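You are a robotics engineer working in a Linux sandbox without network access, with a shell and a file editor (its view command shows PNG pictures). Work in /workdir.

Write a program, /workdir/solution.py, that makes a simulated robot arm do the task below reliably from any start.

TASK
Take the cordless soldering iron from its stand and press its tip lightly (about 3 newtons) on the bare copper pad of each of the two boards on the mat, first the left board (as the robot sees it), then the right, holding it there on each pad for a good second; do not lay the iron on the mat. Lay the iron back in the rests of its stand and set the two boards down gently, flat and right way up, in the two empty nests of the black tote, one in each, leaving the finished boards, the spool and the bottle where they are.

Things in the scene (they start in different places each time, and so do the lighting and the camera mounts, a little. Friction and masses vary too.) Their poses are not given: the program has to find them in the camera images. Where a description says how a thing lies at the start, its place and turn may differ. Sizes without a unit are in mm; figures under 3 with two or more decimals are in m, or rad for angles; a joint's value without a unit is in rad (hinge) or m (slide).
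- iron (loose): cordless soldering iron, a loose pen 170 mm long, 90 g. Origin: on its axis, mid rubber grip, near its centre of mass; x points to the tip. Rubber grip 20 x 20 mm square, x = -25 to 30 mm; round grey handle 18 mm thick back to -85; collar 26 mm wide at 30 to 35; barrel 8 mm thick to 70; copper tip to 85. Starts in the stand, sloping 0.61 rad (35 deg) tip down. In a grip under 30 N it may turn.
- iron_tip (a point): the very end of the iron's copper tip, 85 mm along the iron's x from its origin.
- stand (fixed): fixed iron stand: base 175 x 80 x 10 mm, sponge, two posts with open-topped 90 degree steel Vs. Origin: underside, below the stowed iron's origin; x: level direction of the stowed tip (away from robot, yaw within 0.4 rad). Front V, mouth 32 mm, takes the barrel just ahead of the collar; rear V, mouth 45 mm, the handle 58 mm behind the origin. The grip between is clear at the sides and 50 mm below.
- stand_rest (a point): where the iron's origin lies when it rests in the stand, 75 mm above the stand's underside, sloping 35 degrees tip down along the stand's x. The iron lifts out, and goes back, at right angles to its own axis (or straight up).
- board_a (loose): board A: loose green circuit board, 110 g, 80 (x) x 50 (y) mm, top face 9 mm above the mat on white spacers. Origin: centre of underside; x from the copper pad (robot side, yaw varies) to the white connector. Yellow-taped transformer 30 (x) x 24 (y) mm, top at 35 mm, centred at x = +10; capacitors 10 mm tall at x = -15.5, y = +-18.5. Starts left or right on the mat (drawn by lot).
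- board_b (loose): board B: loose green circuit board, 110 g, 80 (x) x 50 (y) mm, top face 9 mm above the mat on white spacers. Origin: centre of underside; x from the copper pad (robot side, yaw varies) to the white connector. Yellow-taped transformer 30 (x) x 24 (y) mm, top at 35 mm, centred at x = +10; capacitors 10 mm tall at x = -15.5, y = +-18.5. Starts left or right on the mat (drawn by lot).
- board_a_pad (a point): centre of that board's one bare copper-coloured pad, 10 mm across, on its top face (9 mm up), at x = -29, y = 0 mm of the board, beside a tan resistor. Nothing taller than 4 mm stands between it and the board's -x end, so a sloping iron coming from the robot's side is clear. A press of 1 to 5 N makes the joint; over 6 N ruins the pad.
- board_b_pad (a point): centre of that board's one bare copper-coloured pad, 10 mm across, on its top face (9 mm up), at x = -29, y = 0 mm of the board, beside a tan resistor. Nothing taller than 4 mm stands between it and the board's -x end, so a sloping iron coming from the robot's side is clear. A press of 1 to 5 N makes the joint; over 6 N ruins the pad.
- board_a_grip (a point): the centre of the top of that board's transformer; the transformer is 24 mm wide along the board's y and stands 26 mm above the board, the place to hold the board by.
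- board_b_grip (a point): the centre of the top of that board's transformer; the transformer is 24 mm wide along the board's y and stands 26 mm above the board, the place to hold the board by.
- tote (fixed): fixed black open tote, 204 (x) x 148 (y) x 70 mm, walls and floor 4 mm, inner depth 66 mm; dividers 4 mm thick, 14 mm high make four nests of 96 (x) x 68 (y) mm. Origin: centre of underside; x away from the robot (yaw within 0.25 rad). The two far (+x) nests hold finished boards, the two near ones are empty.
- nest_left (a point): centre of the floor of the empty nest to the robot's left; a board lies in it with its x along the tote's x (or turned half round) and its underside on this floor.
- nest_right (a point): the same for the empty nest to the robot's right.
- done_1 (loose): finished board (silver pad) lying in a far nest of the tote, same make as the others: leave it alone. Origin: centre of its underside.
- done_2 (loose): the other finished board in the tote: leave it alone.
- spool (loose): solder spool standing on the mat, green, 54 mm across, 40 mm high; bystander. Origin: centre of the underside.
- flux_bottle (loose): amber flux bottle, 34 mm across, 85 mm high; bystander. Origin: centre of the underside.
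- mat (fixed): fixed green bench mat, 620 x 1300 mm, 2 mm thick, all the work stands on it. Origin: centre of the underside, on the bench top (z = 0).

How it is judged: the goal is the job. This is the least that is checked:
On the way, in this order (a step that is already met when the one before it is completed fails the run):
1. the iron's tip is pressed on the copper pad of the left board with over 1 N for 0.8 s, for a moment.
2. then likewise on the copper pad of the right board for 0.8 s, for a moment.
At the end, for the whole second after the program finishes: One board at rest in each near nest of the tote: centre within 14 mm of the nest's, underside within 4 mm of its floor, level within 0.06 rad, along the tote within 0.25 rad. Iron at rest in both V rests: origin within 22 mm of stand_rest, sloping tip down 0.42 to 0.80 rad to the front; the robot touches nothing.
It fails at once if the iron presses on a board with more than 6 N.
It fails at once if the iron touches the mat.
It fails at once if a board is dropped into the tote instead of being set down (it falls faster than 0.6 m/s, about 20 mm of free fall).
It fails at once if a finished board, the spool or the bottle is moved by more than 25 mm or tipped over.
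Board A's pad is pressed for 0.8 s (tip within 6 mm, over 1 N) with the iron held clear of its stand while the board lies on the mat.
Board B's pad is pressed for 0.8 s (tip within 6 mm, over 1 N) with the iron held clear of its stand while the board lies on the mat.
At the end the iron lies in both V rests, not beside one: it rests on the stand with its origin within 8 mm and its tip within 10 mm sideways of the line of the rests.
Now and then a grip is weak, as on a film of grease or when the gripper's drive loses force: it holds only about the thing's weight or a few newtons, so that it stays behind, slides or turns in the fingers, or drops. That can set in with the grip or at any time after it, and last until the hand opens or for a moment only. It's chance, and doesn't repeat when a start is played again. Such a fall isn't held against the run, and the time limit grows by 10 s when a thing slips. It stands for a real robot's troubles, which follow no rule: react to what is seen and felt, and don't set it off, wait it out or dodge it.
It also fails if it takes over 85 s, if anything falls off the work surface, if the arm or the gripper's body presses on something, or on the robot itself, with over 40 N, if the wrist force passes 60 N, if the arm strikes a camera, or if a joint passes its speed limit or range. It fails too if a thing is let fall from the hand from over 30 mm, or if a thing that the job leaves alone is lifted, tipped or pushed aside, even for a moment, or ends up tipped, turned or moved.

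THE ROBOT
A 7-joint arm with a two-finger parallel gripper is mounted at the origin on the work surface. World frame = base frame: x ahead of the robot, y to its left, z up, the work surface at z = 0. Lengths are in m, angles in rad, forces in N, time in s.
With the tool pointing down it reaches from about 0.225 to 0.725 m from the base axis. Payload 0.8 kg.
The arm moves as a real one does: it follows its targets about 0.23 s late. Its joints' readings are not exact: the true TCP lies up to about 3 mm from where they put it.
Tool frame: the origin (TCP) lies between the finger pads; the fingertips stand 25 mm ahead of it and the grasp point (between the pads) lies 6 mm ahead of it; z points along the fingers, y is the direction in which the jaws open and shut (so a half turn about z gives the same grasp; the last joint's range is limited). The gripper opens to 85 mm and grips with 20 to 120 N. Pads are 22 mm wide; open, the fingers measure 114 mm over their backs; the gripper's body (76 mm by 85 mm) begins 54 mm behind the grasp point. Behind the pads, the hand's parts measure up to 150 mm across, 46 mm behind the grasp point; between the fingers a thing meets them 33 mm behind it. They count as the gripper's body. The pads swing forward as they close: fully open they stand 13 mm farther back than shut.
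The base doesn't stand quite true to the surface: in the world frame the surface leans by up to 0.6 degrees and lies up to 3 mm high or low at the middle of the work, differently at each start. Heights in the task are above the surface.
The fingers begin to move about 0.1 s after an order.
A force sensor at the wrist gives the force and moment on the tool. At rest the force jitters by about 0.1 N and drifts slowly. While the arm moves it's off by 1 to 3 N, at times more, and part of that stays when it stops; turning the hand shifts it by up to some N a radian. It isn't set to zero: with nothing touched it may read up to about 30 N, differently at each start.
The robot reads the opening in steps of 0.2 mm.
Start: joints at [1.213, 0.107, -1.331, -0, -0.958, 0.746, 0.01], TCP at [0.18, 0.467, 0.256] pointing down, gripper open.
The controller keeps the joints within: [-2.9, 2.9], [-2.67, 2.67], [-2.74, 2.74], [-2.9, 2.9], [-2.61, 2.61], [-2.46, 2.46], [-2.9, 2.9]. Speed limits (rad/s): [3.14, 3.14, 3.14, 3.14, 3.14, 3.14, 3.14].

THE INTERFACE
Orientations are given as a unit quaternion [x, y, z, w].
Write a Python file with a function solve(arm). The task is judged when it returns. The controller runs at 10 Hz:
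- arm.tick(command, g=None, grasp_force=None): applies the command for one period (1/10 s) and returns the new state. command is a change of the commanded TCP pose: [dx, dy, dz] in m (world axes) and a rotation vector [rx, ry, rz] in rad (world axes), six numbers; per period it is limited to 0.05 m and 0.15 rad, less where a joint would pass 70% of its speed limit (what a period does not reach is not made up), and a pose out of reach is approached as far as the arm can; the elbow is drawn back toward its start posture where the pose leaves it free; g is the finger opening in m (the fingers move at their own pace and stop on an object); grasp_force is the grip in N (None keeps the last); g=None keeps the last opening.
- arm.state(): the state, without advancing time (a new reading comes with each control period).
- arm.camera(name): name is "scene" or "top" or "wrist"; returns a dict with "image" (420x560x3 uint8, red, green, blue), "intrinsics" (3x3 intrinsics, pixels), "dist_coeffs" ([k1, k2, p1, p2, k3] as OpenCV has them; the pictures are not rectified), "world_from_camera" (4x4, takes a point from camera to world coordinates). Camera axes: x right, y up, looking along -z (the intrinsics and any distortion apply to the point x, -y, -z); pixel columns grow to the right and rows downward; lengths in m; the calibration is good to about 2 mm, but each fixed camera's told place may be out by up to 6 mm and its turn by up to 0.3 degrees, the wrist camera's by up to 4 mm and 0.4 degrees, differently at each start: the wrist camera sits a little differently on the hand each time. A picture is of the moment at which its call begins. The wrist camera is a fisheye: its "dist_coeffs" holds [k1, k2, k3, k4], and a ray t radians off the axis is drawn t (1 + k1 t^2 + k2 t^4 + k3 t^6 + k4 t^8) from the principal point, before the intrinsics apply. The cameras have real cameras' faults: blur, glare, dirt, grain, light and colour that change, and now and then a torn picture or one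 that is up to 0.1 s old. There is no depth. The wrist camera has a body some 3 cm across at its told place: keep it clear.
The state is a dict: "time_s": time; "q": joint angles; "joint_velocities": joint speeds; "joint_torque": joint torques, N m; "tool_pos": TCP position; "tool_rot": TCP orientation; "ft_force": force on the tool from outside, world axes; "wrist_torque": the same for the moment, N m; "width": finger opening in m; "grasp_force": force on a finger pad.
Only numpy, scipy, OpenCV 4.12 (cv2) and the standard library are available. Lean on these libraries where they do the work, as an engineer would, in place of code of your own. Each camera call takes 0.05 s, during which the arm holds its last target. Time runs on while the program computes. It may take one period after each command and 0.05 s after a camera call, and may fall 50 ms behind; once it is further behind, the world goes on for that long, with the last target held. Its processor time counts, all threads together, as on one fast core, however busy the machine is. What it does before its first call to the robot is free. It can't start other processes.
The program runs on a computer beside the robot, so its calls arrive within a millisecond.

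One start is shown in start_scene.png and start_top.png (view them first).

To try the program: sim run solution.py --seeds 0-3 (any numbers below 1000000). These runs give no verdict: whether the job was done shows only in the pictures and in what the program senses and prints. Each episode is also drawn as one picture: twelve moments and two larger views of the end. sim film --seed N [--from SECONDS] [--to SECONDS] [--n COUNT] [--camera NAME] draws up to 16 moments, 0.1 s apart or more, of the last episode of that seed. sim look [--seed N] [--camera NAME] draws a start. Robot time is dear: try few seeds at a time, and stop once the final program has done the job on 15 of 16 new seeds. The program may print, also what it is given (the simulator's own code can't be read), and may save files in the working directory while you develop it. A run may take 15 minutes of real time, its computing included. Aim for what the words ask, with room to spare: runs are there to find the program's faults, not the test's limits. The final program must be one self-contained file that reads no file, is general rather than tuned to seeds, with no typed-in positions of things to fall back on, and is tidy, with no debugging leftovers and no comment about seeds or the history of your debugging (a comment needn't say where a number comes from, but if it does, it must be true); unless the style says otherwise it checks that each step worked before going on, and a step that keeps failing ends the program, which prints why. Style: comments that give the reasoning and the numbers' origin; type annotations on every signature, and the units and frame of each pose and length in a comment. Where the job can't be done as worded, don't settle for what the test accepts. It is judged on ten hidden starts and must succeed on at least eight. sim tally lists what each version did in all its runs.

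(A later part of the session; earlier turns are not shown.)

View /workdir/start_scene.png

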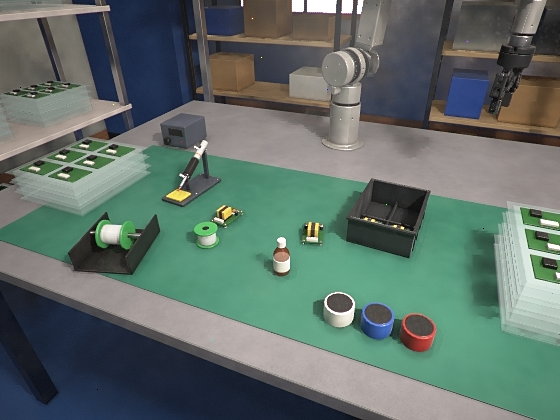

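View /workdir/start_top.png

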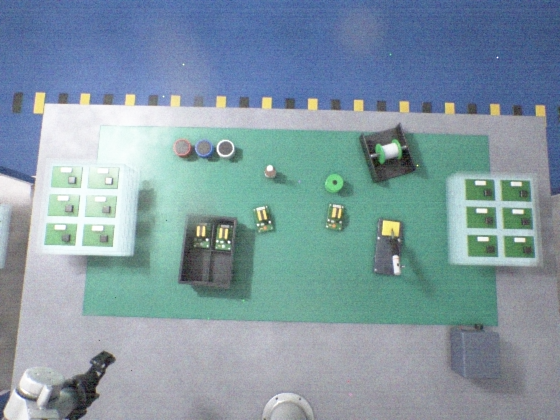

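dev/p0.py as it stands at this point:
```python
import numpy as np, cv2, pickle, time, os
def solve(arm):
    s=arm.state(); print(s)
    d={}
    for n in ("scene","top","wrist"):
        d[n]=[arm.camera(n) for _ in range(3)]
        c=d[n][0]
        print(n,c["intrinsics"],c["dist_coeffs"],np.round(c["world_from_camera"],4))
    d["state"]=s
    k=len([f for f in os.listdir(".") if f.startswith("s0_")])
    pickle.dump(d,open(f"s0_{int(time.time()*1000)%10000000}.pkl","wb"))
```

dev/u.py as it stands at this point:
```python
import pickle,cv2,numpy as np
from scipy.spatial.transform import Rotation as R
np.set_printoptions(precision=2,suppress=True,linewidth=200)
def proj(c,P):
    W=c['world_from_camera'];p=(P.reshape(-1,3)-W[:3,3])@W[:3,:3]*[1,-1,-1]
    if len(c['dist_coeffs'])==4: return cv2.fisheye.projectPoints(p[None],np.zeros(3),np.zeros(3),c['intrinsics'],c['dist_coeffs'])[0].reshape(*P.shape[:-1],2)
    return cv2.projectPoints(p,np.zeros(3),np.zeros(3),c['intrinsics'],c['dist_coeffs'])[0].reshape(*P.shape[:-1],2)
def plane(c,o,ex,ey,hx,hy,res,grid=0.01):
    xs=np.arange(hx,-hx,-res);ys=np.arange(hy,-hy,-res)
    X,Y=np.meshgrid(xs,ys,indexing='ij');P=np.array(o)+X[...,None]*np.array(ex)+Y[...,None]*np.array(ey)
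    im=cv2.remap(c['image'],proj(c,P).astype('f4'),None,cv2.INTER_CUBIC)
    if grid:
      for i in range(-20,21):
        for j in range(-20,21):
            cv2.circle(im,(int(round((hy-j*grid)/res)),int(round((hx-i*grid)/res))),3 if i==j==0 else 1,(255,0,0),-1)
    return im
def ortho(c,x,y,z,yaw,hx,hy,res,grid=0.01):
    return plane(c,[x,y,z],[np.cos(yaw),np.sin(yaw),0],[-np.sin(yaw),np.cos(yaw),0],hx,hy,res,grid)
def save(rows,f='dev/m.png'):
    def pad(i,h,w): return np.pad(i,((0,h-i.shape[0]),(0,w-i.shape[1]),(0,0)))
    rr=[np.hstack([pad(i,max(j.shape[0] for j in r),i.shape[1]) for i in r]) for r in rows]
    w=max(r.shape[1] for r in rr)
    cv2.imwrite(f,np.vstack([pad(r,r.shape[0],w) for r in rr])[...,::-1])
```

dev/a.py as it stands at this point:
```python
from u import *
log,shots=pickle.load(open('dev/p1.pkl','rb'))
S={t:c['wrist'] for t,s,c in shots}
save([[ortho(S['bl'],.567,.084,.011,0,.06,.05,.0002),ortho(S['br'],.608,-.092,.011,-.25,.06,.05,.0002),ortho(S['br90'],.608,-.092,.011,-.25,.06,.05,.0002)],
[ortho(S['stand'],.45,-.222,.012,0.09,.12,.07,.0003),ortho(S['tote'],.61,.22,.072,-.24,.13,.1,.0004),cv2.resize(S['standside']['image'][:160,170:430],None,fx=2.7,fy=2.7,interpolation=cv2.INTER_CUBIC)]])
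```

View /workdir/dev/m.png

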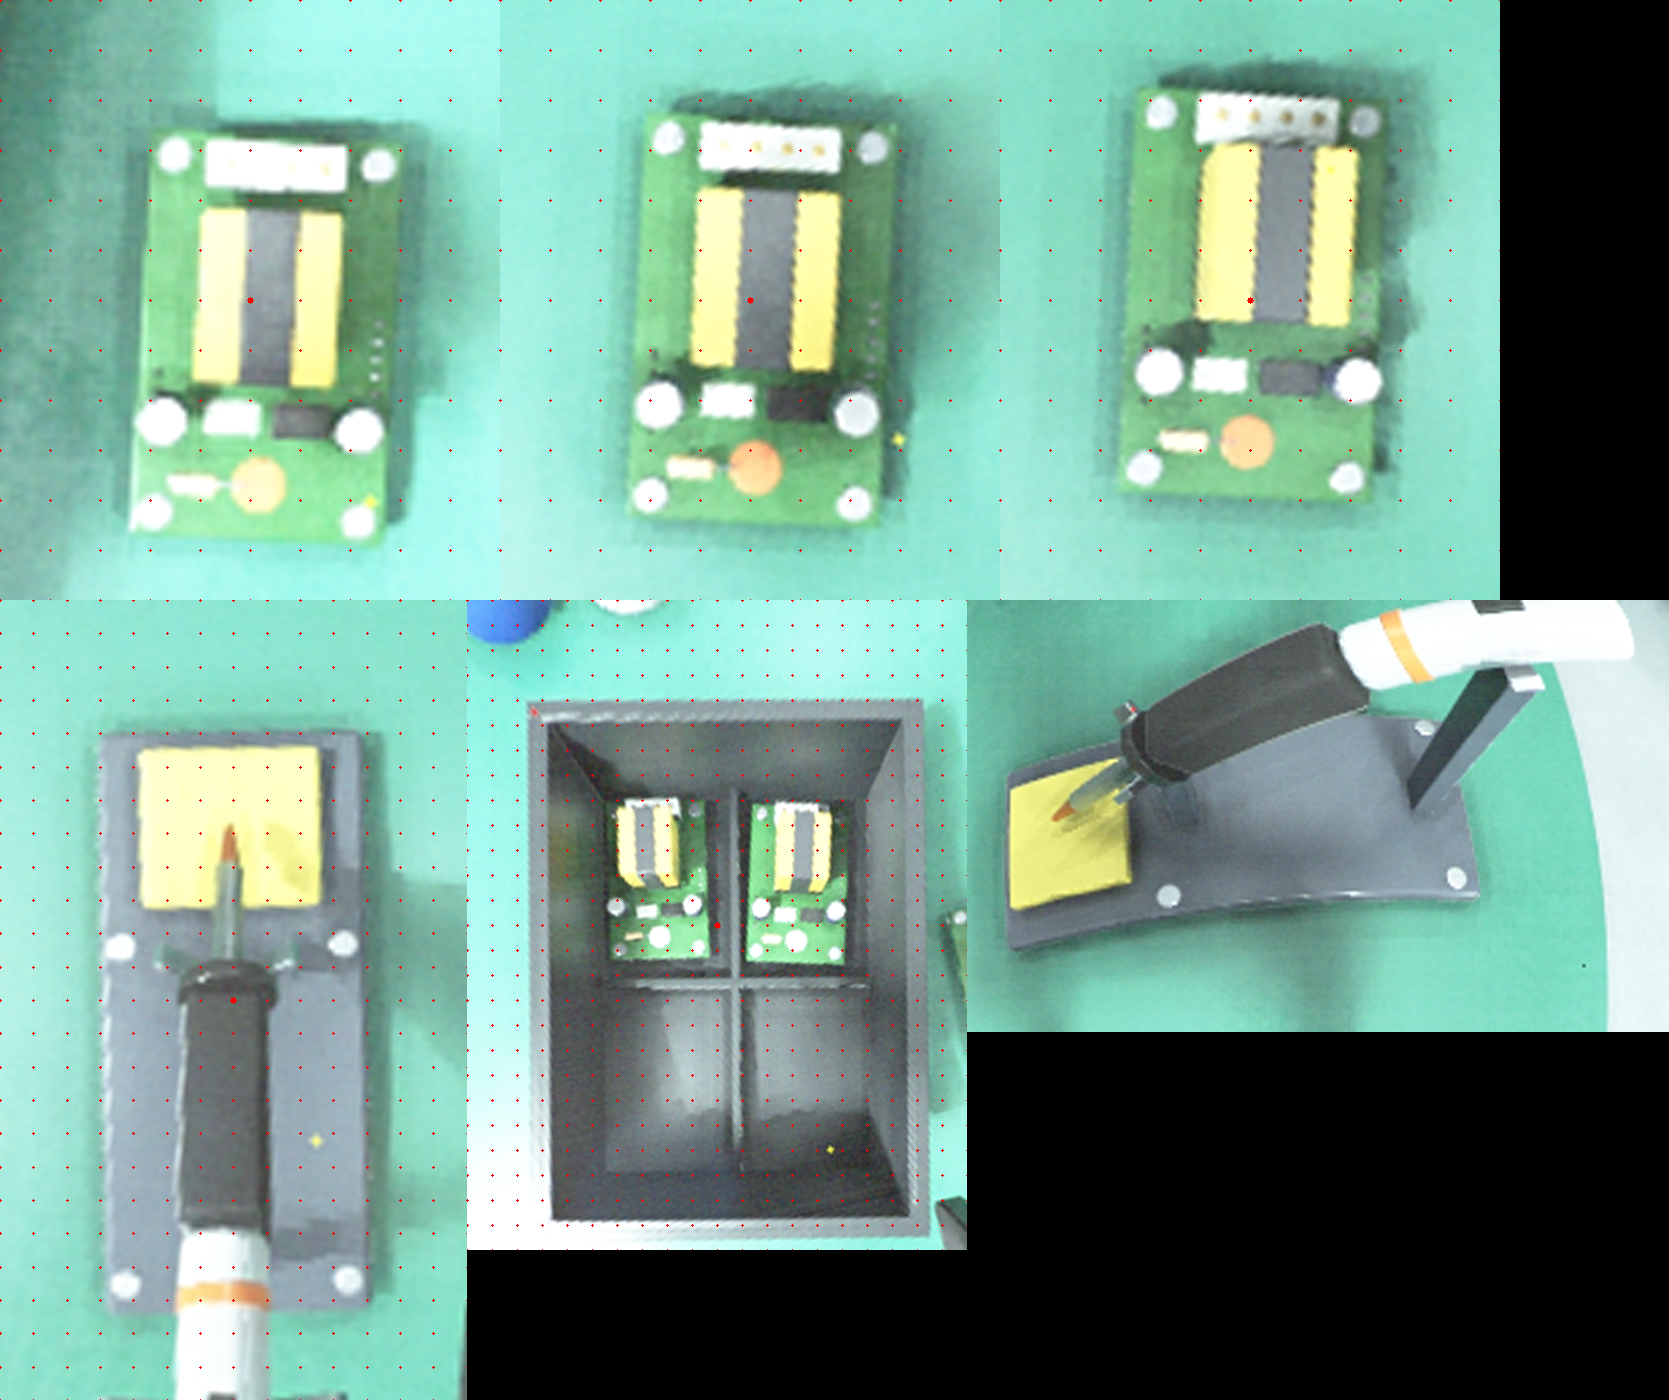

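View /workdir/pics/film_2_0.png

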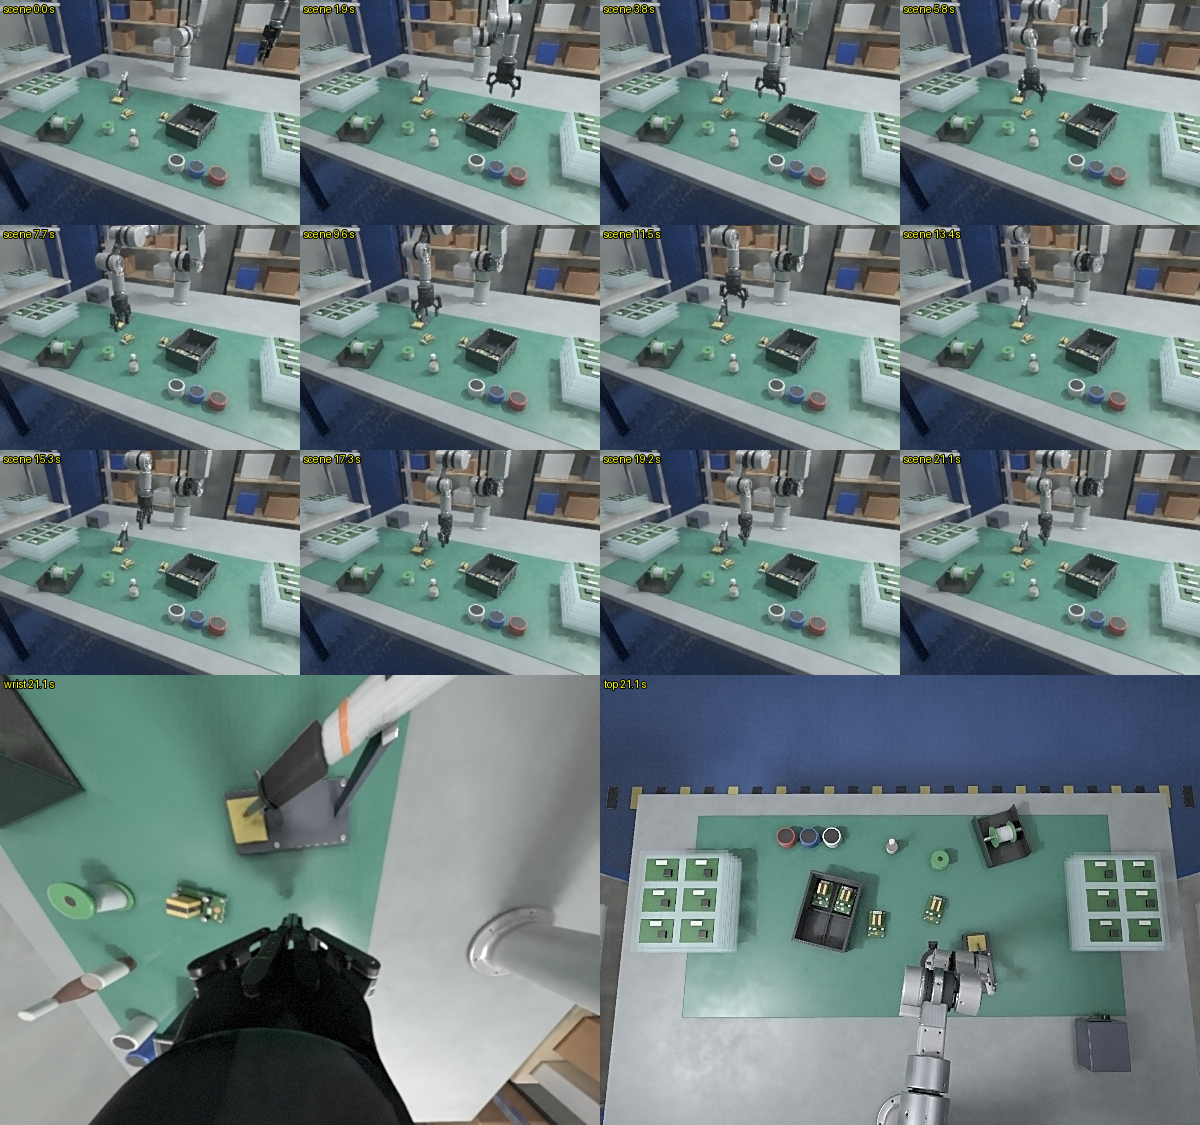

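```bash
cd /workdir; mkdir -p dev/st; cat > dev/p0.py <<'E'
import numpy as np, cv2, pickle, time, os
from scipy.spatial.transform import Rotation as R
def solve(arm):
    s=arm.state()
    d={}
    for n in ("scene","top","wrist"):
        d[n]=[arm.camera(n) for _ in range(3)]
    d["state"]=s
    T=np.eye(4);T[:3,:3]=R.from_quat(s['tool_rot']).as_matrix();T[:3,3]=s['tool_pos']
    k=int(abs(s['ft_force'][0])*1e6)
    print(k,s['tool_pos'].round(4),(np.linalg.inv(T)@d['wrist'][0]['world_from_camera'])[:3,2:].T.round(4).ravel(),d['wrist'][0]['intrinsics'][:2].ravel())
    pickle.dump(d,open(f"dev/st/{k}.pkl","wb"))
E
sim run dev/p0.py --seeds 1-14 | grep -v -e peaks -e printed; cp dev/s0.pkl dev/st/0.pkl
```

```text
seed 1: ran (1.75 s)
    2565118 [0.1775 0.4619 0.2461] [ 0.2609 -0.0011 -0.9654  0.066   0.0134 -0.1161] [187.1975   0.     282.09     0.     187.5125 201.065 ]
seed 2: ran (1.75 s)
    631196 [0.1789 0.4656 0.256 ] [ 0.2604 -0.0011 -0.9655  0.066   0.0134 -0.1163] [187.1975   0.     282.09     0.     187.5125 201.065 ]
seed 3: ran (1.75 s)
    7776484 [0.1777 0.4621 0.2505] [ 0.2605 -0.0011 -0.9655  0.066   0.0134 -0.1163] [187.1975   0.     282.09     0.     187.5125 201.065 ]
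seed 4: ran (1.75 s)
    19198263 [0.1788 0.4652 0.2513] [ 0.2601 -0.0011 -0.9656  0.0661  0.0134 -0.1164] [187.1975   0.     282.09     0.     187.5125 201.065 ]
seed 5: ran (1.75 s)
    3938919 [0.1788 0.4653 0.2513] [ 0.2601 -0.0011 -0.9656  0.0661  0.0134 -0.1164] [187.1975   0.     282.09     0.     187.5125 201.065 ]
seed 6: ran (1.75 s)
    8811565 [0.1789 0.4655 0.256 ] [ 0.2604 -0.0011 -0.9655  0.066   0.0134 -0.1163] [187.1975   0.     282.09     0.     187.5125 201.065 ]
seed 7: ran (1.75 s)
    4607511 [0.1776 0.462  0.2461] [ 0.2609 -0.0011 -0.9654  0.066   0.0134 -0.1161] [187.1975   0.     282.09     0.     187.5125 201.065 ]
seed 8: ran (1.75 s)
    264745 [0.1776 0.4619 0.2461] [ 0.2609 -0.0011 -0.9654  0.066   0.0134 -0.1161] [187.1975   0.     282.09     0.     187.5125 201.065 ]
seed 9: ran (1.75 s)
    8671642 [0.1789 0.4655 0.256 ] [ 0.2605 -0.0011 -0.9655  0.066   0.0134 -0.1163] [187.1975   0.     282.09     0.     187.5125 201.065 ]
seed 10: ran (1.75 s)
    5427514 [0.1788 0.4652 0.2513] [ 0.2601 -0.0011 -0.9656  0.0661  0.0134 -0.1164] [187.1975   0.     282.09     0.     187.5125 201.065 ]
seed 11: ran (1.75 s)
    12916323 [0.1776 0.462  0.2504] [ 0.2604 -0.0011 -0.9655  0.066   0.0134 -0.1163] [187.1975   0.     282.09     0.     187.5125 201.065 ]
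seed 12: ran (1.75 s)
    6457275 [0.1788 0.4652 0.2513] [ 0.2601 -0.0011 -0.9656  0.0661  0.0134 -0.1164] [187.1975   0.     282.09     0.     187.5125 201.065 ]
seed 13: ran (1.75 s)
    3908212 [0.1789 0.4655 0.256 ] [ 0.2605 -0.0011 -0.9655  0.066   0.0134 -0.1163] [187.1975   0.     282.09     0.     187.5125 201.065 ]
seed 14: ran (1.75 s)
    10652692 [0.1789 0.4655 0.2559] [ 0.2604 -0.0011 -0.9655  0.066   0.0134 -0.1164] [187.1975   0.     282.09     0.     187.5125 201.065 ]
14 run
```

```bash
cd /workdir; ls dev dev/st; cat > dev/a.py <<'E'
from u import *
import glob,os
I=[]
for f in sorted(glob.glob('dev/st/*.pkl'),key=os.path.getmtime):
    d=pickle.load(open(f,'rb'));c=dict(d['top'][0]);c['image']=np.median([k['image'] for k in d['top']],0).astype('u1')
    I.append(ortho(c,.55,0,.02,0,.3,.52,.002,0.1))
save([I[i:i+3] for i in range(0,15,3)])
E
python3 dev/a.py
```

View /workdir/dev/m.png

```text
dev:
a.py
m.png
p0.py
p1.pkl
p1.py
s0.pkl
st
u.py

dev/st:
0.pkl
10652692.pkl
12916323.pkl
19198263.pkl
2565118.pkl
264745.pkl
3908212.pkl
3938919.pkl
4607511.pkl
5427514.pkl
631196.pkl
6457275.pkl
7776484.pkl
8671642.pkl
8811565.pkl
```

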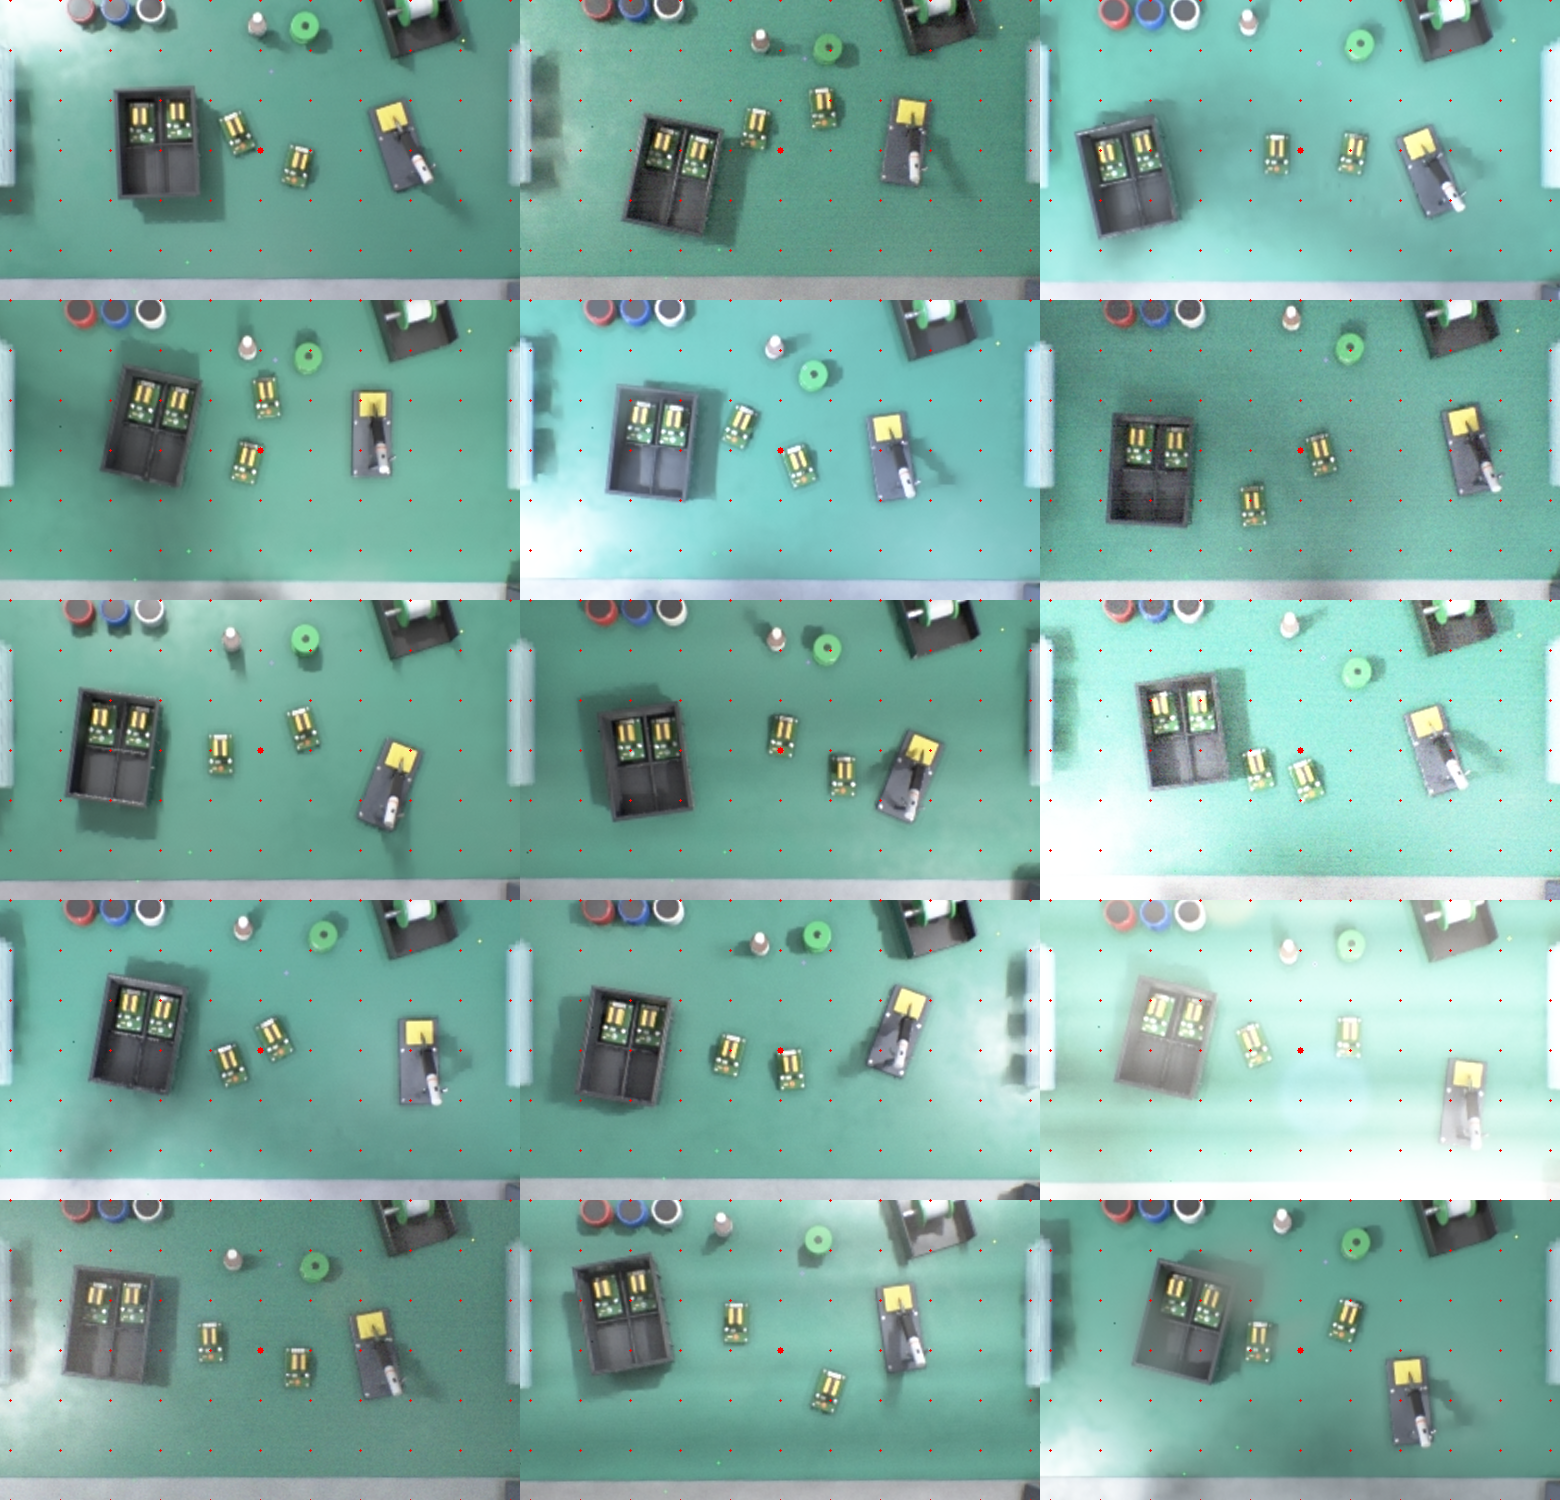

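```bash
cd /workdir; cat > dev/v.py <<'E'
from __future__ import annotations

from dataclasses import dataclass, replace
from typing import Any, Callable, Sequence

import cv2
import numpy as np
from scipy.ndimage import gaussian_filter1d
from scipy.optimize import least_squares
from scipy.spatial.transform import Rotation

Array = np.ndarray
Vector = Sequence[float] | Array
Colour = tuple[int, int, int]
UP = np.array([0.0, 0.0, 1.0])


class Failure(Exception):
    """A step that cannot be made to work; the message says why."""


# ---------------------------------------------------------------- poses

def pose(position: Vector = (0, 0, 0), yaw: float = 0.0, pitch: float = 0.0, roll: float = 0.0) -> Array:
    """4x4 pose from a position (m) and angles (rad) in its parent frame; pitch > 0 dips the x axis."""
    result = np.eye(4)
    result[:3, :3] = Rotation.from_euler("ZYX", [yaw, pitch, roll]).as_matrix()
    result[:3, 3] = position
    return result


def hand_down(position: Vector, yaw: float) -> Array:
    """Tool pose pointing straight down at a position (m, world), its x axis at yaw (rad, world)."""
    return pose(position, yaw, roll=np.pi)


def apply(frame: Array, points: Vector) -> Array:
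    """Takes points (m) from a frame into its parent."""
    return np.asarray(points) @ frame[:3, :3].T + frame[:3, 3]


def shifted(frame: Array, offset: Vector) -> Array:
    """The pose moved by an offset (m, parent frame)."""
    result = frame.copy()
    result[:3, 3] += offset
    return result


def at_height(frame: Array, z: float) -> Array:
    """The pose moved straight up or down to height z (m, world)."""
    return shifted(frame, (z - frame[2, 3]) * UP)


def nudged(frame: Array, step: Array) -> Array:
    """The pose changed by a shift (m) and a rotation vector (rad), both in its own frame."""
    change = np.eye(4)
    change[:3, :3] = cv2.Rodrigues(step[3:])[0]
    change[:3, 3] = step[:3]
    return frame @ change


def difference(start: Array, goal: Array) -> Array:
    """Shift (m) and rotation vector (rad) from one pose to another, in the parent's axes."""
    turn = Rotation.from_matrix(goal[:3, :3] @ start[:3, :3].T)
    return np.r_[goal[:3, 3] - start[:3, 3], turn.as_rotvec()]


def advanced(frame: Array, step: Array) -> Array:
    """The pose changed by a step as difference() gives it (m and rad, parent's axes)."""
    result = shifted(frame, step[:3])
    result[:3, :3] = Rotation.from_rotvec(step[3:]).as_matrix() @ frame[:3, :3]
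    return result


def yaw_of(frame: Array) -> float:
    """Heading (rad, parent frame) of the x axis."""
    return float(np.arctan2(frame[1, 0], frame[0, 0]))


def unit(vectors: Array) -> Array:
    """The vectors scaled to length 1."""
    return vectors / (np.linalg.norm(vectors, axis=-1, keepdims=True) + 1e-12)


# ---------------------------------------------------------------- what the things look like

# Typical red, green and blue in the pictures. Only the direction of the contrast between
# neighbours is used, so exposure and colour cast matter little.
MAT, PCB, YELLOW, COPPER = (85, 175, 145), (65, 130, 60), (235, 215, 100), (215, 135, 80)
WHITE, SLATE, DARK, BLACK = (235, 235, 235), (95, 100, 120), (78, 78, 86), (48, 48, 50)
STEEL = (105, 120, 115)


@dataclass(frozen=True)
class Part:
    """A convex piece of one colour: its outline in any view is the hull of its corners."""
    corners: Array  # m, the thing's frame
    colour: Colour
    sharp: bool = True  # False: it hides what is behind it, but its outline isn't measured


def box(x: Vector, y: Vector, z: Vector, colour: Colour, sharp: bool = True) -> Part:
    """A box from its bounds (mm, the thing's frame); a single z makes it a flat patch."""
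    return Part(np.array([(a, b, c) for a in x for b in y for c in z]) / 1000, colour, sharp)


def disc(x: float, y: float, z: Vector, radius: float, colour: Colour, sharp: bool = True) -> Part:
    """An upright cylinder, or with a single z a disc (mm, the thing's frame)."""
    angles = np.linspace(0, 2 * np.pi, 12, endpoint=False)
    corners = [(x + radius * np.cos(a), y + radius * np.sin(a), c) for a in angles for c in z]
    return Part(np.array(corners) / 1000, colour, sharp)


def rod(x: Vector, radii: Vector, colour: Colour, sharp: bool = True) -> Part:
    """A cylinder or cone about the x axis, from its ends and their radii (mm, the thing's frame)."""
    angles = np.linspace(0, 2 * np.pi, 16, endpoint=False)
    corners = [(end, r * np.cos(a), r * np.sin(a)) for a in angles for end, r in zip(x, radii)]
    return Part(np.array(corners) / 1000, colour, sharp)


def placed(parts: list[Part], frame: Array, sharp: bool) -> list[Part]:
    """One thing's parts as parts of another, in whose frame it has the given pose (m)."""
    return [Part(apply(frame, p.corners), p.colour, p.sharp and sharp) for p in parts]


MAT_TOP = 0.002  # m, world z
IRON_SLOPE = 0.61  # rad, tip down
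STOWED = pose((0, 0, 0.075), pitch=IRON_SLOPE)  # the iron at rest; m, stand frame
TIP = np.array([0.085, 0.0, 0.0])  # m, iron frame
PAD = np.array([-0.029, 0.0, 0.009])  # m, board frame
TRANSFORMER_TOP = np.array([0.010, 0.0, 0.035])  # m, board frame
# Half a nest plus half a divider from the middle, on the 4 mm floor: left, right; m, tote frame.
NESTS = (np.array([-0.050, 0.036, 0.004]), np.array([-0.050, -0.036, 0.004]))

# Parts are listed in the order in which they cover each other seen from above. The main sizes are
# the task's; screws, sponge, stripes and small components were measured in wrist pictures.
BOARD = [
    box((-40, 40), (-25, 25), (7.4, 9), PCB),
    disc(-29, 0, (9,), 5, COPPER),
    box((-31, -27), (8.5, 17.5), (9, 12), WHITE, False),
    *[disc(x, y, (10,), 3, WHITE) for x in (-35.5, 35.5) for y in (-20.5, 20.5)],
    box((-19, -13), (1, 11), (9, 11), WHITE, False),
    box((-19, -13), (-13, -2), (9, 11), BLACK, False),
    *[disc(-15.5, y, (9, 19), 4, BLACK, False) for y in (-18.5, 18.5)],
    *[disc(-15.5, y, (19,), 4, WHITE) for y in (-18.5, 18.5)],
    box((30, 38), (-13, 13), (9, 17), WHITE, False),
    box((-5, 25), (-12, 12), (9, 35), YELLOW),
    box((-5, 25), (-4.5, 4.5), (35,), DARK),
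]
IRON = [
    rod((70, 85), (3, 0.8), COPPER),
    rod((35, 70), (4, 4), STEEL),
    rod((-85, -25), (9, 9), WHITE),
    rod((-38, -34), (9.2, 9.2), COPPER, False),
    rod((-34, -25), (9, 9), WHITE),
    box((-25, 30), (-10, 10), (-10, 10), BLACK),
    rod((30, 35), (13, 13), BLACK),
]
STAND = [
    box((-75, 100), (-40, 40), (0, 10), SLATE),
    *[disc(x, y, (11,), 4, WHITE) for x in (-67, 35) for y in (-33, 33)],
    box((47, 93), (-26, 26), (10, 16), YELLOW),
]
LOADED_STAND = STAND + placed(IRON, STOWED, False)
TOTE = [
    box((-102, 102), (-74, 74), (0, 70), DARK, False),
    box((-105, 105), (-77, 77), (67, 70), DARK),
    *[part for y in (-0.036, 0.036) for part in placed(BOARD, pose((0.050, y, 0.004)), False)],
]


@dataclass
class Thing:
    """A model and the current belief of where it is."""
    name: str
    parts: list[Part]
    frame: Array  # m, world
    # Standard deviation of that belief along and about the thing's own axes (m, rad). By default
    # it stands on the mat: within a few mm in height and 0.6 degrees in tilt.
    doubt: Vector = (0.02, 0.02, 0.004, 0.005, 0.005, 0.2)

    def corners(self) -> Array:
        """All its corners (m, world)."""
        return apply(self.frame, np.vstack([p.corners for p in self.parts]))


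# ---------------------------------------------------------------- seeing

@dataclass(frozen=True)
class Shot:
    """A picture with its calibration."""
    image: Array
    intrinsics: Array  # pixels
    distortion: Array
    camera: Array  # m, world

    def pixels(self, points: Array) -> Array:
        """Column and row at which points (m, world) are drawn."""
        rays = ((points - self.camera[:3, 3]) @ self.camera[:3, :3]) * (1, -1, -1)
        flat = rays[:, :2] / np.maximum(rays[:, 2:], 1e-6)
        return cv2.fisheye.distortPoints(flat[None], self.intrinsics, self.distortion)[0]


class Plan:
    """A shot redrawn on a level plane, as a pinhole camera looking straight down would see it.

    Straight edges are straight in it, and a thing's picture moves with the thing. Columns run
    along world x and rows along world y.
    """

    def __init__(self, shot: Shot, low: Vector, high: Vector, z: float, step: float) -> None:
        """Covers x and y from low to high at height z (m, world), at step m per pixel."""
        self.eye, self.low, self.z, self.step = shot.camera[:3, 3], np.asarray(low), z, step
        size = tuple(int(n) for n in (np.asarray(high) - low) / step)
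        to_ray = np.column_stack([(step, 0, 0), (0, step, 0), np.r_[low, z] - self.eye])
        from_ray = np.linalg.inv(np.diag([1.0, -1.0, -1.0]) @ shot.camera[:3, :3].T @ to_ray)
        lens = cv2.fisheye if len(shot.distortion) == 4 else cv2
        maps = lens.initUndistortRectifyMap(shot.intrinsics, shot.distortion, from_ray, np.eye(3),
                                            size, cv2.CV_32FC1)
        self.image = cv2.remap(shot.image, *maps, cv2.INTER_LINEAR).astype(np.float32)

    @classmethod
    def around(cls, shot: Shot, thing: Thing, margin: float, zoom: float) -> Plan:
        """Covers a thing and a margin (m) round it, with zoom pixels to one of the camera's."""
        corners, eye = thing.corners(), shot.camera[:3, 3]
        centre = corners.mean(axis=0)
        flat = eye[:2] + (corners - eye)[:, :2] * (centre[2] - eye[2]) / (corners - eye)[:, 2:]
        step = np.linalg.norm(centre - eye) / shot.intrinsics[0, 0] / zoom
        return cls(shot, flat.min(axis=0) - margin, flat.max(axis=0) + margin, centre[2], step)

    def pixels(self, points: Array) -> Array:
        """Column and row of points (m, world)."""
        rays = points - self.eye
        return (self.eye[:2] + rays[..., :2] * (self.z - self.eye[2]) / rays[..., 2:] - self.low) / self.step

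    def rays(self, pixels: Array) -> Array:
        """Directions (world) from the camera through pixels."""
        return unit(np.c_[self.low + pixels * self.step, np.full(len(pixels), self.z)] - self.eye)

    def outlines(self, thing: Thing) -> list[Array]:
        """For each part the corners (m, world) of its outline in this view, in order."""
        result = []
        for part in thing.parts:
            corners = apply(thing.frame, part.corners)
            hull = cv2.convexHull(self.pixels(corners).astype(np.float32), returnPoints=False)
            result.append(corners[hull.ravel()])
        return result


def paint(polygons: list[Array], size: Vector) -> Array:
    """Label picture (columns, rows) of convex polygons: 0 is the mat, n the n-th polygon."""
    labels = np.zeros((size[1], size[0]), np.uint8)
    for label, polygon in enumerate(polygons, 1):
        cv2.fillConvexPoly(labels, np.round(polygon * 16).astype(np.int32), label, shift=4)
    return labels


def palette(thing: Thing) -> Array:
    """The colour of each label of paint()."""
    return np.array([MAT] + [p.colour for p in thing.parts], np.float32)


def hues(image: Array) -> Array:
    """The picture with 60% of its grey taken out, as shadows and glare change that the most."""
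    return cv2.transform(image, np.eye(3) - 0.6 / 3)


def search(plan: Plan, thing: Thing, turns: Vector,
           allowed: Callable[[Array], Array] | None = None) -> tuple[float, Array]:
    """Slides the thing's picture over the plan at each of some turns (rad) about the vertical.

    allowed says for places (m, world) whether the origin may be there. Returns the best
    correlation and the pose (m, world) that gave it.
    """
    image, best = hues(plan.image), (-1.0, thing.frame)
    for turn in turns:
        trial = replace(thing, frame=advanced(thing.frame, np.array([0, 0, 0, 0, 0, turn])))
        polygons = [plan.pixels(outline) for outline in plan.outlines(trial)]
        # A border of 4 pixels of mat; painting 3 times as fine gives soft edges like the camera's.
        corner = np.floor(np.vstack(polygons).min(axis=0)) - 4
        size = (np.vstack(polygons).max(axis=0) - corner + 5).astype(int)
        if np.any(size > image.shape[1::-1]):
            continue
        labels = paint([(p - corner) * 3 + 1 for p in polygons], size * 3)
        template = cv2.resize(palette(thing)[labels], tuple(size), interpolation=cv2.INTER_AREA)
        scores = cv2.matchTemplate(image, hues(template), cv2.TM_CCOEFF_NORMED)
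        rows, columns = np.nonzero(scores == cv2.dilate(scores, None))
        offsets = np.c_[(np.c_[columns, rows] - corner) * plan.step, np.zeros(len(rows))]
        peaks = scores[rows, columns]
        if allowed:
            peaks = np.where(allowed(trial.frame[:3, 3] + offsets), peaks, -1.0)
        if peaks.max() > best[0]:
            best = float(peaks.max()), shifted(trial.frame, offsets[peaks.argmax()])
    return best


@dataclass
class Edges:
    """Edges of a thing found in a shot: each model point should lie in a plane through the camera."""
    points: Array  # m, the thing's frame
    normals: Array  # of the planes, world axes
    sought: int  # how many points were looked for


def find_edges(shot: Shot, thing: Thing, reach: float) -> Edges:
    """Looks across the model's visible outlines, reach camera pixels each way, for their contrast."""
    zoom = 2
    plan = Plan.around(shot, thing, 0.015, zoom)
    outlines = plan.outlines(thing)
    labels = paint([plan.pixels(outline) for outline in outlines], plan.image.shape[1::-1])

    # One point for every 2.5 camera pixels of outline.
    sharp = [n for n, part in enumerate(thing.parts) if part.sharp]
    starts = np.vstack([outlines[n] for n in sharp])
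    spans = np.vstack([np.roll(outlines[n], -1, axis=0) for n in sharp]) - starts
    owners = np.concatenate([np.full(len(outlines[n]), n + 1) for n in sharp])
    flat_spans = plan.pixels(starts + spans) - plan.pixels(starts)
    ends = np.r_[0, np.cumsum(np.linalg.norm(flat_spans, axis=1))]
    share, side = np.modf(np.interp(np.arange(zoom, ends[-1], 2.5 * zoom), ends, np.arange(len(ends))))
    side = side.astype(int)
    points, along = starts[side] + share[:, None] * spans[side], unit(flat_spans[side])
    centres, outward = plan.pixels(points), along[:, ::-1] * (1, -1)

    def sample(image: Array, offsets: Array, slide: float, mode: int) -> Array:
        """The image at offsets across the outline and a slide along it (plan pixels)."""
        where = (centres + slide * along)[:, None] + offsets[:, None] * outward[:, None]
        return cv2.remap(image, where.astype(np.float32), None, mode)

    inside, outside = sample(labels, np.array([-1.0, 1.0]) * zoom, 0, cv2.INTER_NEAREST).T
    contrast = palette(thing)[inside] - palette(thing)[outside]
    visible = (inside == owners[side]) & (outside < inside) & (np.linalg.norm(contrast, axis=1) > 40)
    # A shadow only scales the mat's colour, so edges against the mat mostly ignore that direction.
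    mat = unit(np.array(MAT, float))
    contrast[outside == 0] -= 0.75 * np.outer(contrast[outside == 0] @ mat, mat)

    offsets = np.arange(-round(reach * zoom) - 3, round(reach * zoom) + 4, dtype=float)
    profiles = np.mean([sample(plan.image, offsets, s, cv2.INTER_LINEAR) for s in (-zoom, 0, zoom)], axis=0)
    slopes = -gaussian_filter1d(np.einsum("nsc,nc->ns", profiles, unit(contrast)), 1.0, order=1, mode="nearest")
    nearness = np.exp(-0.5 * (offsets / (reach * zoom)) ** 2)
    peak = (slopes * nearness)[:, 3:-3].argmax(axis=1) + 3
    before, top, after = (slopes[np.arange(len(peak)), peak + n] for n in (-1, 0, 1))
    found = visible & (top > 1.5) & (top > before) & (top > after)  # 1.5 levels a pixel: above the grain
    offset = offsets[peak] + 0.5 * (before - after) / np.minimum(before - 2 * top + after, -1e-6)
    hits = (centres + offset[:, None] * outward)[found]
    normals = unit(np.cross(plan.rays(hits), plan.rays(hits + along[found])))
    return Edges(apply(np.linalg.inv(thing.frame), points[found]), normals, int(visible.sum()))


def misfit(edges: Edges, frame: Array, camera: Array, focal: float) -> Array:
    """Distances (pixels) of the model from its edges, for poses (m, world) of thing and camera."""
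    return focal * np.einsum("nc,nc->n", edges.normals, unit(apply(frame, edges.points) - camera[:3, 3]))


def fit(views: list[tuple[Thing, list[Shot]]], reaches: Vector = (4, 2.5, 1.5),
        mount_doubt: float = 1e-6) -> tuple[list[float], Array]:
    """Refines the things' poses, in place, on the edges seen in their wrist shots.

    With a mount_doubt (m) the camera's place across the hand is fitted too. Returns for each thing
    the share of its outline found within a pixel, and that correction (m, camera frame).
    """
    priors = [thing.frame for thing, _ in views]
    scaled = np.zeros(6 * len(views) + 3)  # the unknowns, each in units of its doubt

    def frame_of(n: int, x: Array) -> Array:
        """Pose (m, world) of the n-th thing."""
        return nudged(priors[n], x[6 * n:6 * n + 6] * views[n][0].doubt)

    def camera_of(shot: Shot, x: Array) -> Array:
        """Corrected pose (m, world) of a shot's camera."""
        return shifted(shot.camera, shot.camera[:3, :3] @ x[-3:] * mount_doubt)

    def errors_of(n: int, x: Array) -> Array:
        """All misfits (pixels) of the n-th thing."""
        frame = frame_of(n, x)
        return np.concatenate([misfit(e, frame, camera_of(s, x), s.intrinsics[0, 0])
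                               for e, s in zip(edges[n], views[n][1])])

    def residuals(x: Array) -> Array:
        """Misfits and priors. Neighbouring points err together, so the priors weigh double."""
        return np.concatenate([errors_of(n, x) * weights[n] for n in range(len(views))] + [2 * x])

    for reach in reaches:
        edges = [[find_edges(replace(s, camera=camera_of(s, scaled)), thing, reach) for s in shots]
                 for thing, shots in views]
        # Cauchy weights discount false edges; a robust loss in the solver would weaken the priors too.
        for scale in (reach / 2, reach / 3):
            weights = [1 / np.hypot(1, errors_of(n, scaled) / scale) for n in range(len(views))]
            scaled = least_squares(residuals, scaled, method="lm", xtol=1e-2, ftol=1e-2).x
        for n, (thing, _) in enumerate(views):
            thing.frame = frame_of(n, scaled)
    shares = [float(np.sum(np.abs(errors_of(n, scaled)) < 1) / max(1, sum(e.sought for e in edges[n])))
              for n in range(len(views))]
    return shares, scaled[-3:] * mount_doubt


def outside_of(thing: Thing, margin: float) -> Callable[[Array], Array]:
    """A test for places (m, world): whether they are more than margin (m) off the thing's footprint."""
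    corners = np.vstack([p.corners for p in thing.parts])[:, :2]
    low, high, inverse = corners.min(axis=0) - margin, corners.max(axis=0) + margin, np.linalg.inv(thing.frame)
    return lambda places: np.any((apply(inverse, places)[:, :2] < low) | (apply(inverse, places)[:, :2] > high), axis=1)


def search_bench(shot: Shot, name: str, parts: list[Part], yaws: Vector, taken: list[Thing],
                 z: float = MAT_TOP) -> tuple[float, Thing]:
    """Finds a thing at height z (m, world) anywhere in reach, off those taken, in a top shot."""
    plan = Plan(shot, (0.22, -0.52), (0.82, 0.52), 0.02, 0.003)  # the camera resolves 3 mm
    thing = Thing(name, parts, pose((*shot.camera[:2, 3], z)))
    tests = [outside_of(other, 0.01) for other in taken] + [lambda p: np.hypot(p[:, 0], p[:, 1]) < 0.75]
    score, thing.frame = search(plan, thing, yaws, lambda p: np.all([test(p) for test in tests], axis=0))
    return score, thing
E
cat > dev/a.py <<'E'
from u import *
from v import *
import glob,os,time
cv2.setNumThreads(1)
def mk(cs): 
    c=cs[0];return Shot(np.median([k['image'] for k in cs],0).astype('u1'),c['intrinsics'],np.array(c['dist_coeffs']),c['world_from_camera'])
for f in sorted(glob.glob('dev/st/*.pkl'),key=os.path.getmtime):
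    d=pickle.load(open(f,'rb'));s=mk(d['top']);t=time.process_time()
    T=[];o=''
    for n,p,y in (('tote',TOTE,np.arange(-.3,.31,.1)),('stand',LOADED_STAND,np.arange(-.4,.41,.1)),('b',BOARD,np.arange(-.75,.76,.15)),('b',BOARD,np.arange(-.75,.76,.15)),('x',BOARD,np.arange(-.75,.76,.15))):
        sc,th=search_bench(s,n,p,y,T);T.append(th);o+=f" {n} {sc:.2f} ({th.frame[0,3]:.3f},{th.frame[1,3]:.3f},{yaw_of(th.frame):.2f})"
    print(o,round(time.process_time()-t,2))
E
python3 dev/a.py
```

```text
 tote 0.61 (0.562,0.198,0.10) stand 0.76 (0.553,-0.291,0.40) b 0.79 (0.520,-0.075,-0.30) b 0.72 (0.586,0.045,0.45) x 0.20 (0.508,0.372,0.00) 0.49
 tote 0.70 (0.499,0.213,-0.20) stand 0.75 (0.559,-0.261,-0.00) b 0.75 (0.637,-0.087,0.00) b 0.71 (0.595,0.048,-0.15) x 0.33 (0.742,-0.111,0.75) 0.48
 tote 0.66 (0.493,0.334,0.30) stand 0.75 (0.499,-0.266,0.40) b 0.80 (0.541,0.046,0.00) b 0.77 (0.544,-0.107,-0.15) x 0.25 (0.391,-0.134,0.00) 0.47
 tote 0.75 (0.594,0.211,-0.20) stand 0.79 (0.576,-0.236,0.20) b 0.76 (0.528,0.028,-0.30) b 0.76 (0.657,-0.014,0.15) x 0.31 (0.738,0.025,0.00) 0.48
 tote 0.59 (0.556,0.254,-0.10) stand 0.82 (0.529,-0.235,0.30) b 0.79 (0.520,-0.040,0.30) b 0.72 (0.598,0.083,-0.30) x 0.42 (0.742,0.017,-0.30) 0.47
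 tote 0.71 (0.511,0.293,-0.10) stand 0.79 (0.544,-0.355,0.40) b 0.76 (0.541,-0.043,0.30) b 0.75 (0.439,0.095,0.15) x 0.19 (0.556,0.068,0.15) 0.51
 tote 0.62 (0.549,0.293,-0.20) stand 0.78 (0.468,-0.268,-0.20) b 0.80 (0.543,0.080,0.00) b 0.79 (0.594,-0.088,0.30) x 0.27 (0.444,-0.388,-0.45) 0.54
 tote 0.69 (0.526,0.265,0.10) stand 0.74 (0.487,-0.257,-0.40) b 0.79 (0.580,-0.005,-0.15) b 0.72 (0.499,-0.128,0.00) x 0.22 (0.400,-0.068,0.00) 0.49
 tote 0.58 (0.586,0.232,0.20) stand 0.77 (0.544,-0.281,0.40) b 0.75 (0.490,-0.014,0.30) b 0.64 (0.511,0.085,0.30) x 0.33 (0.712,-0.131,0.75) 0.53
 tote 0.68 (0.577,0.241,-0.20) stand 0.77 (0.520,-0.332,0.20) b 0.82 (0.574,-0.029,0.45) b 0.80 (0.520,0.061,0.30) x 0.25 (0.367,0.331,-0.45) 0.52
 tote 0.66 (0.552,0.310,-0.20) stand 0.67 (0.579,-0.230,-0.40) b 0.76 (0.543,0.103,-0.30) b 0.75 (0.513,-0.020,0.15) x 0.43 (0.747,0.040,0.15) 0.55
 tote 0.72 (0.566,0.269,-0.30) stand 0.70 (0.434,-0.322,-0.20) b 0.76 (0.560,0.095,0.30) b 0.76 (0.575,-0.097,0.00) x 0.41 (0.731,0.026,-0.15) 0.52
 tote 0.54 (0.600,0.300,-0.10) stand 0.80 (0.537,-0.246,0.40) b 0.76 (0.516,-0.075,0.00) b 0.73 (0.567,0.102,0.00) x 0.42 (0.717,0.042,0.60) 0.52
 tote 0.65 (0.617,0.307,0.20) stand 0.72 (0.590,-0.254,0.30) b 0.78 (0.467,-0.098,-0.30) b 0.77 (0.605,0.088,0.00) x 0.23 (0.371,-0.239,0.15) 0.53
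 tote 0.64 (0.606,0.232,-0.30) stand 0.81 (0.438,-0.230,0.20) b 0.80 (0.609,-0.092,-0.30) b 0.67 (0.567,0.085,0.00) x 0.24 (0.585,0.001,0.00) 0.5
```

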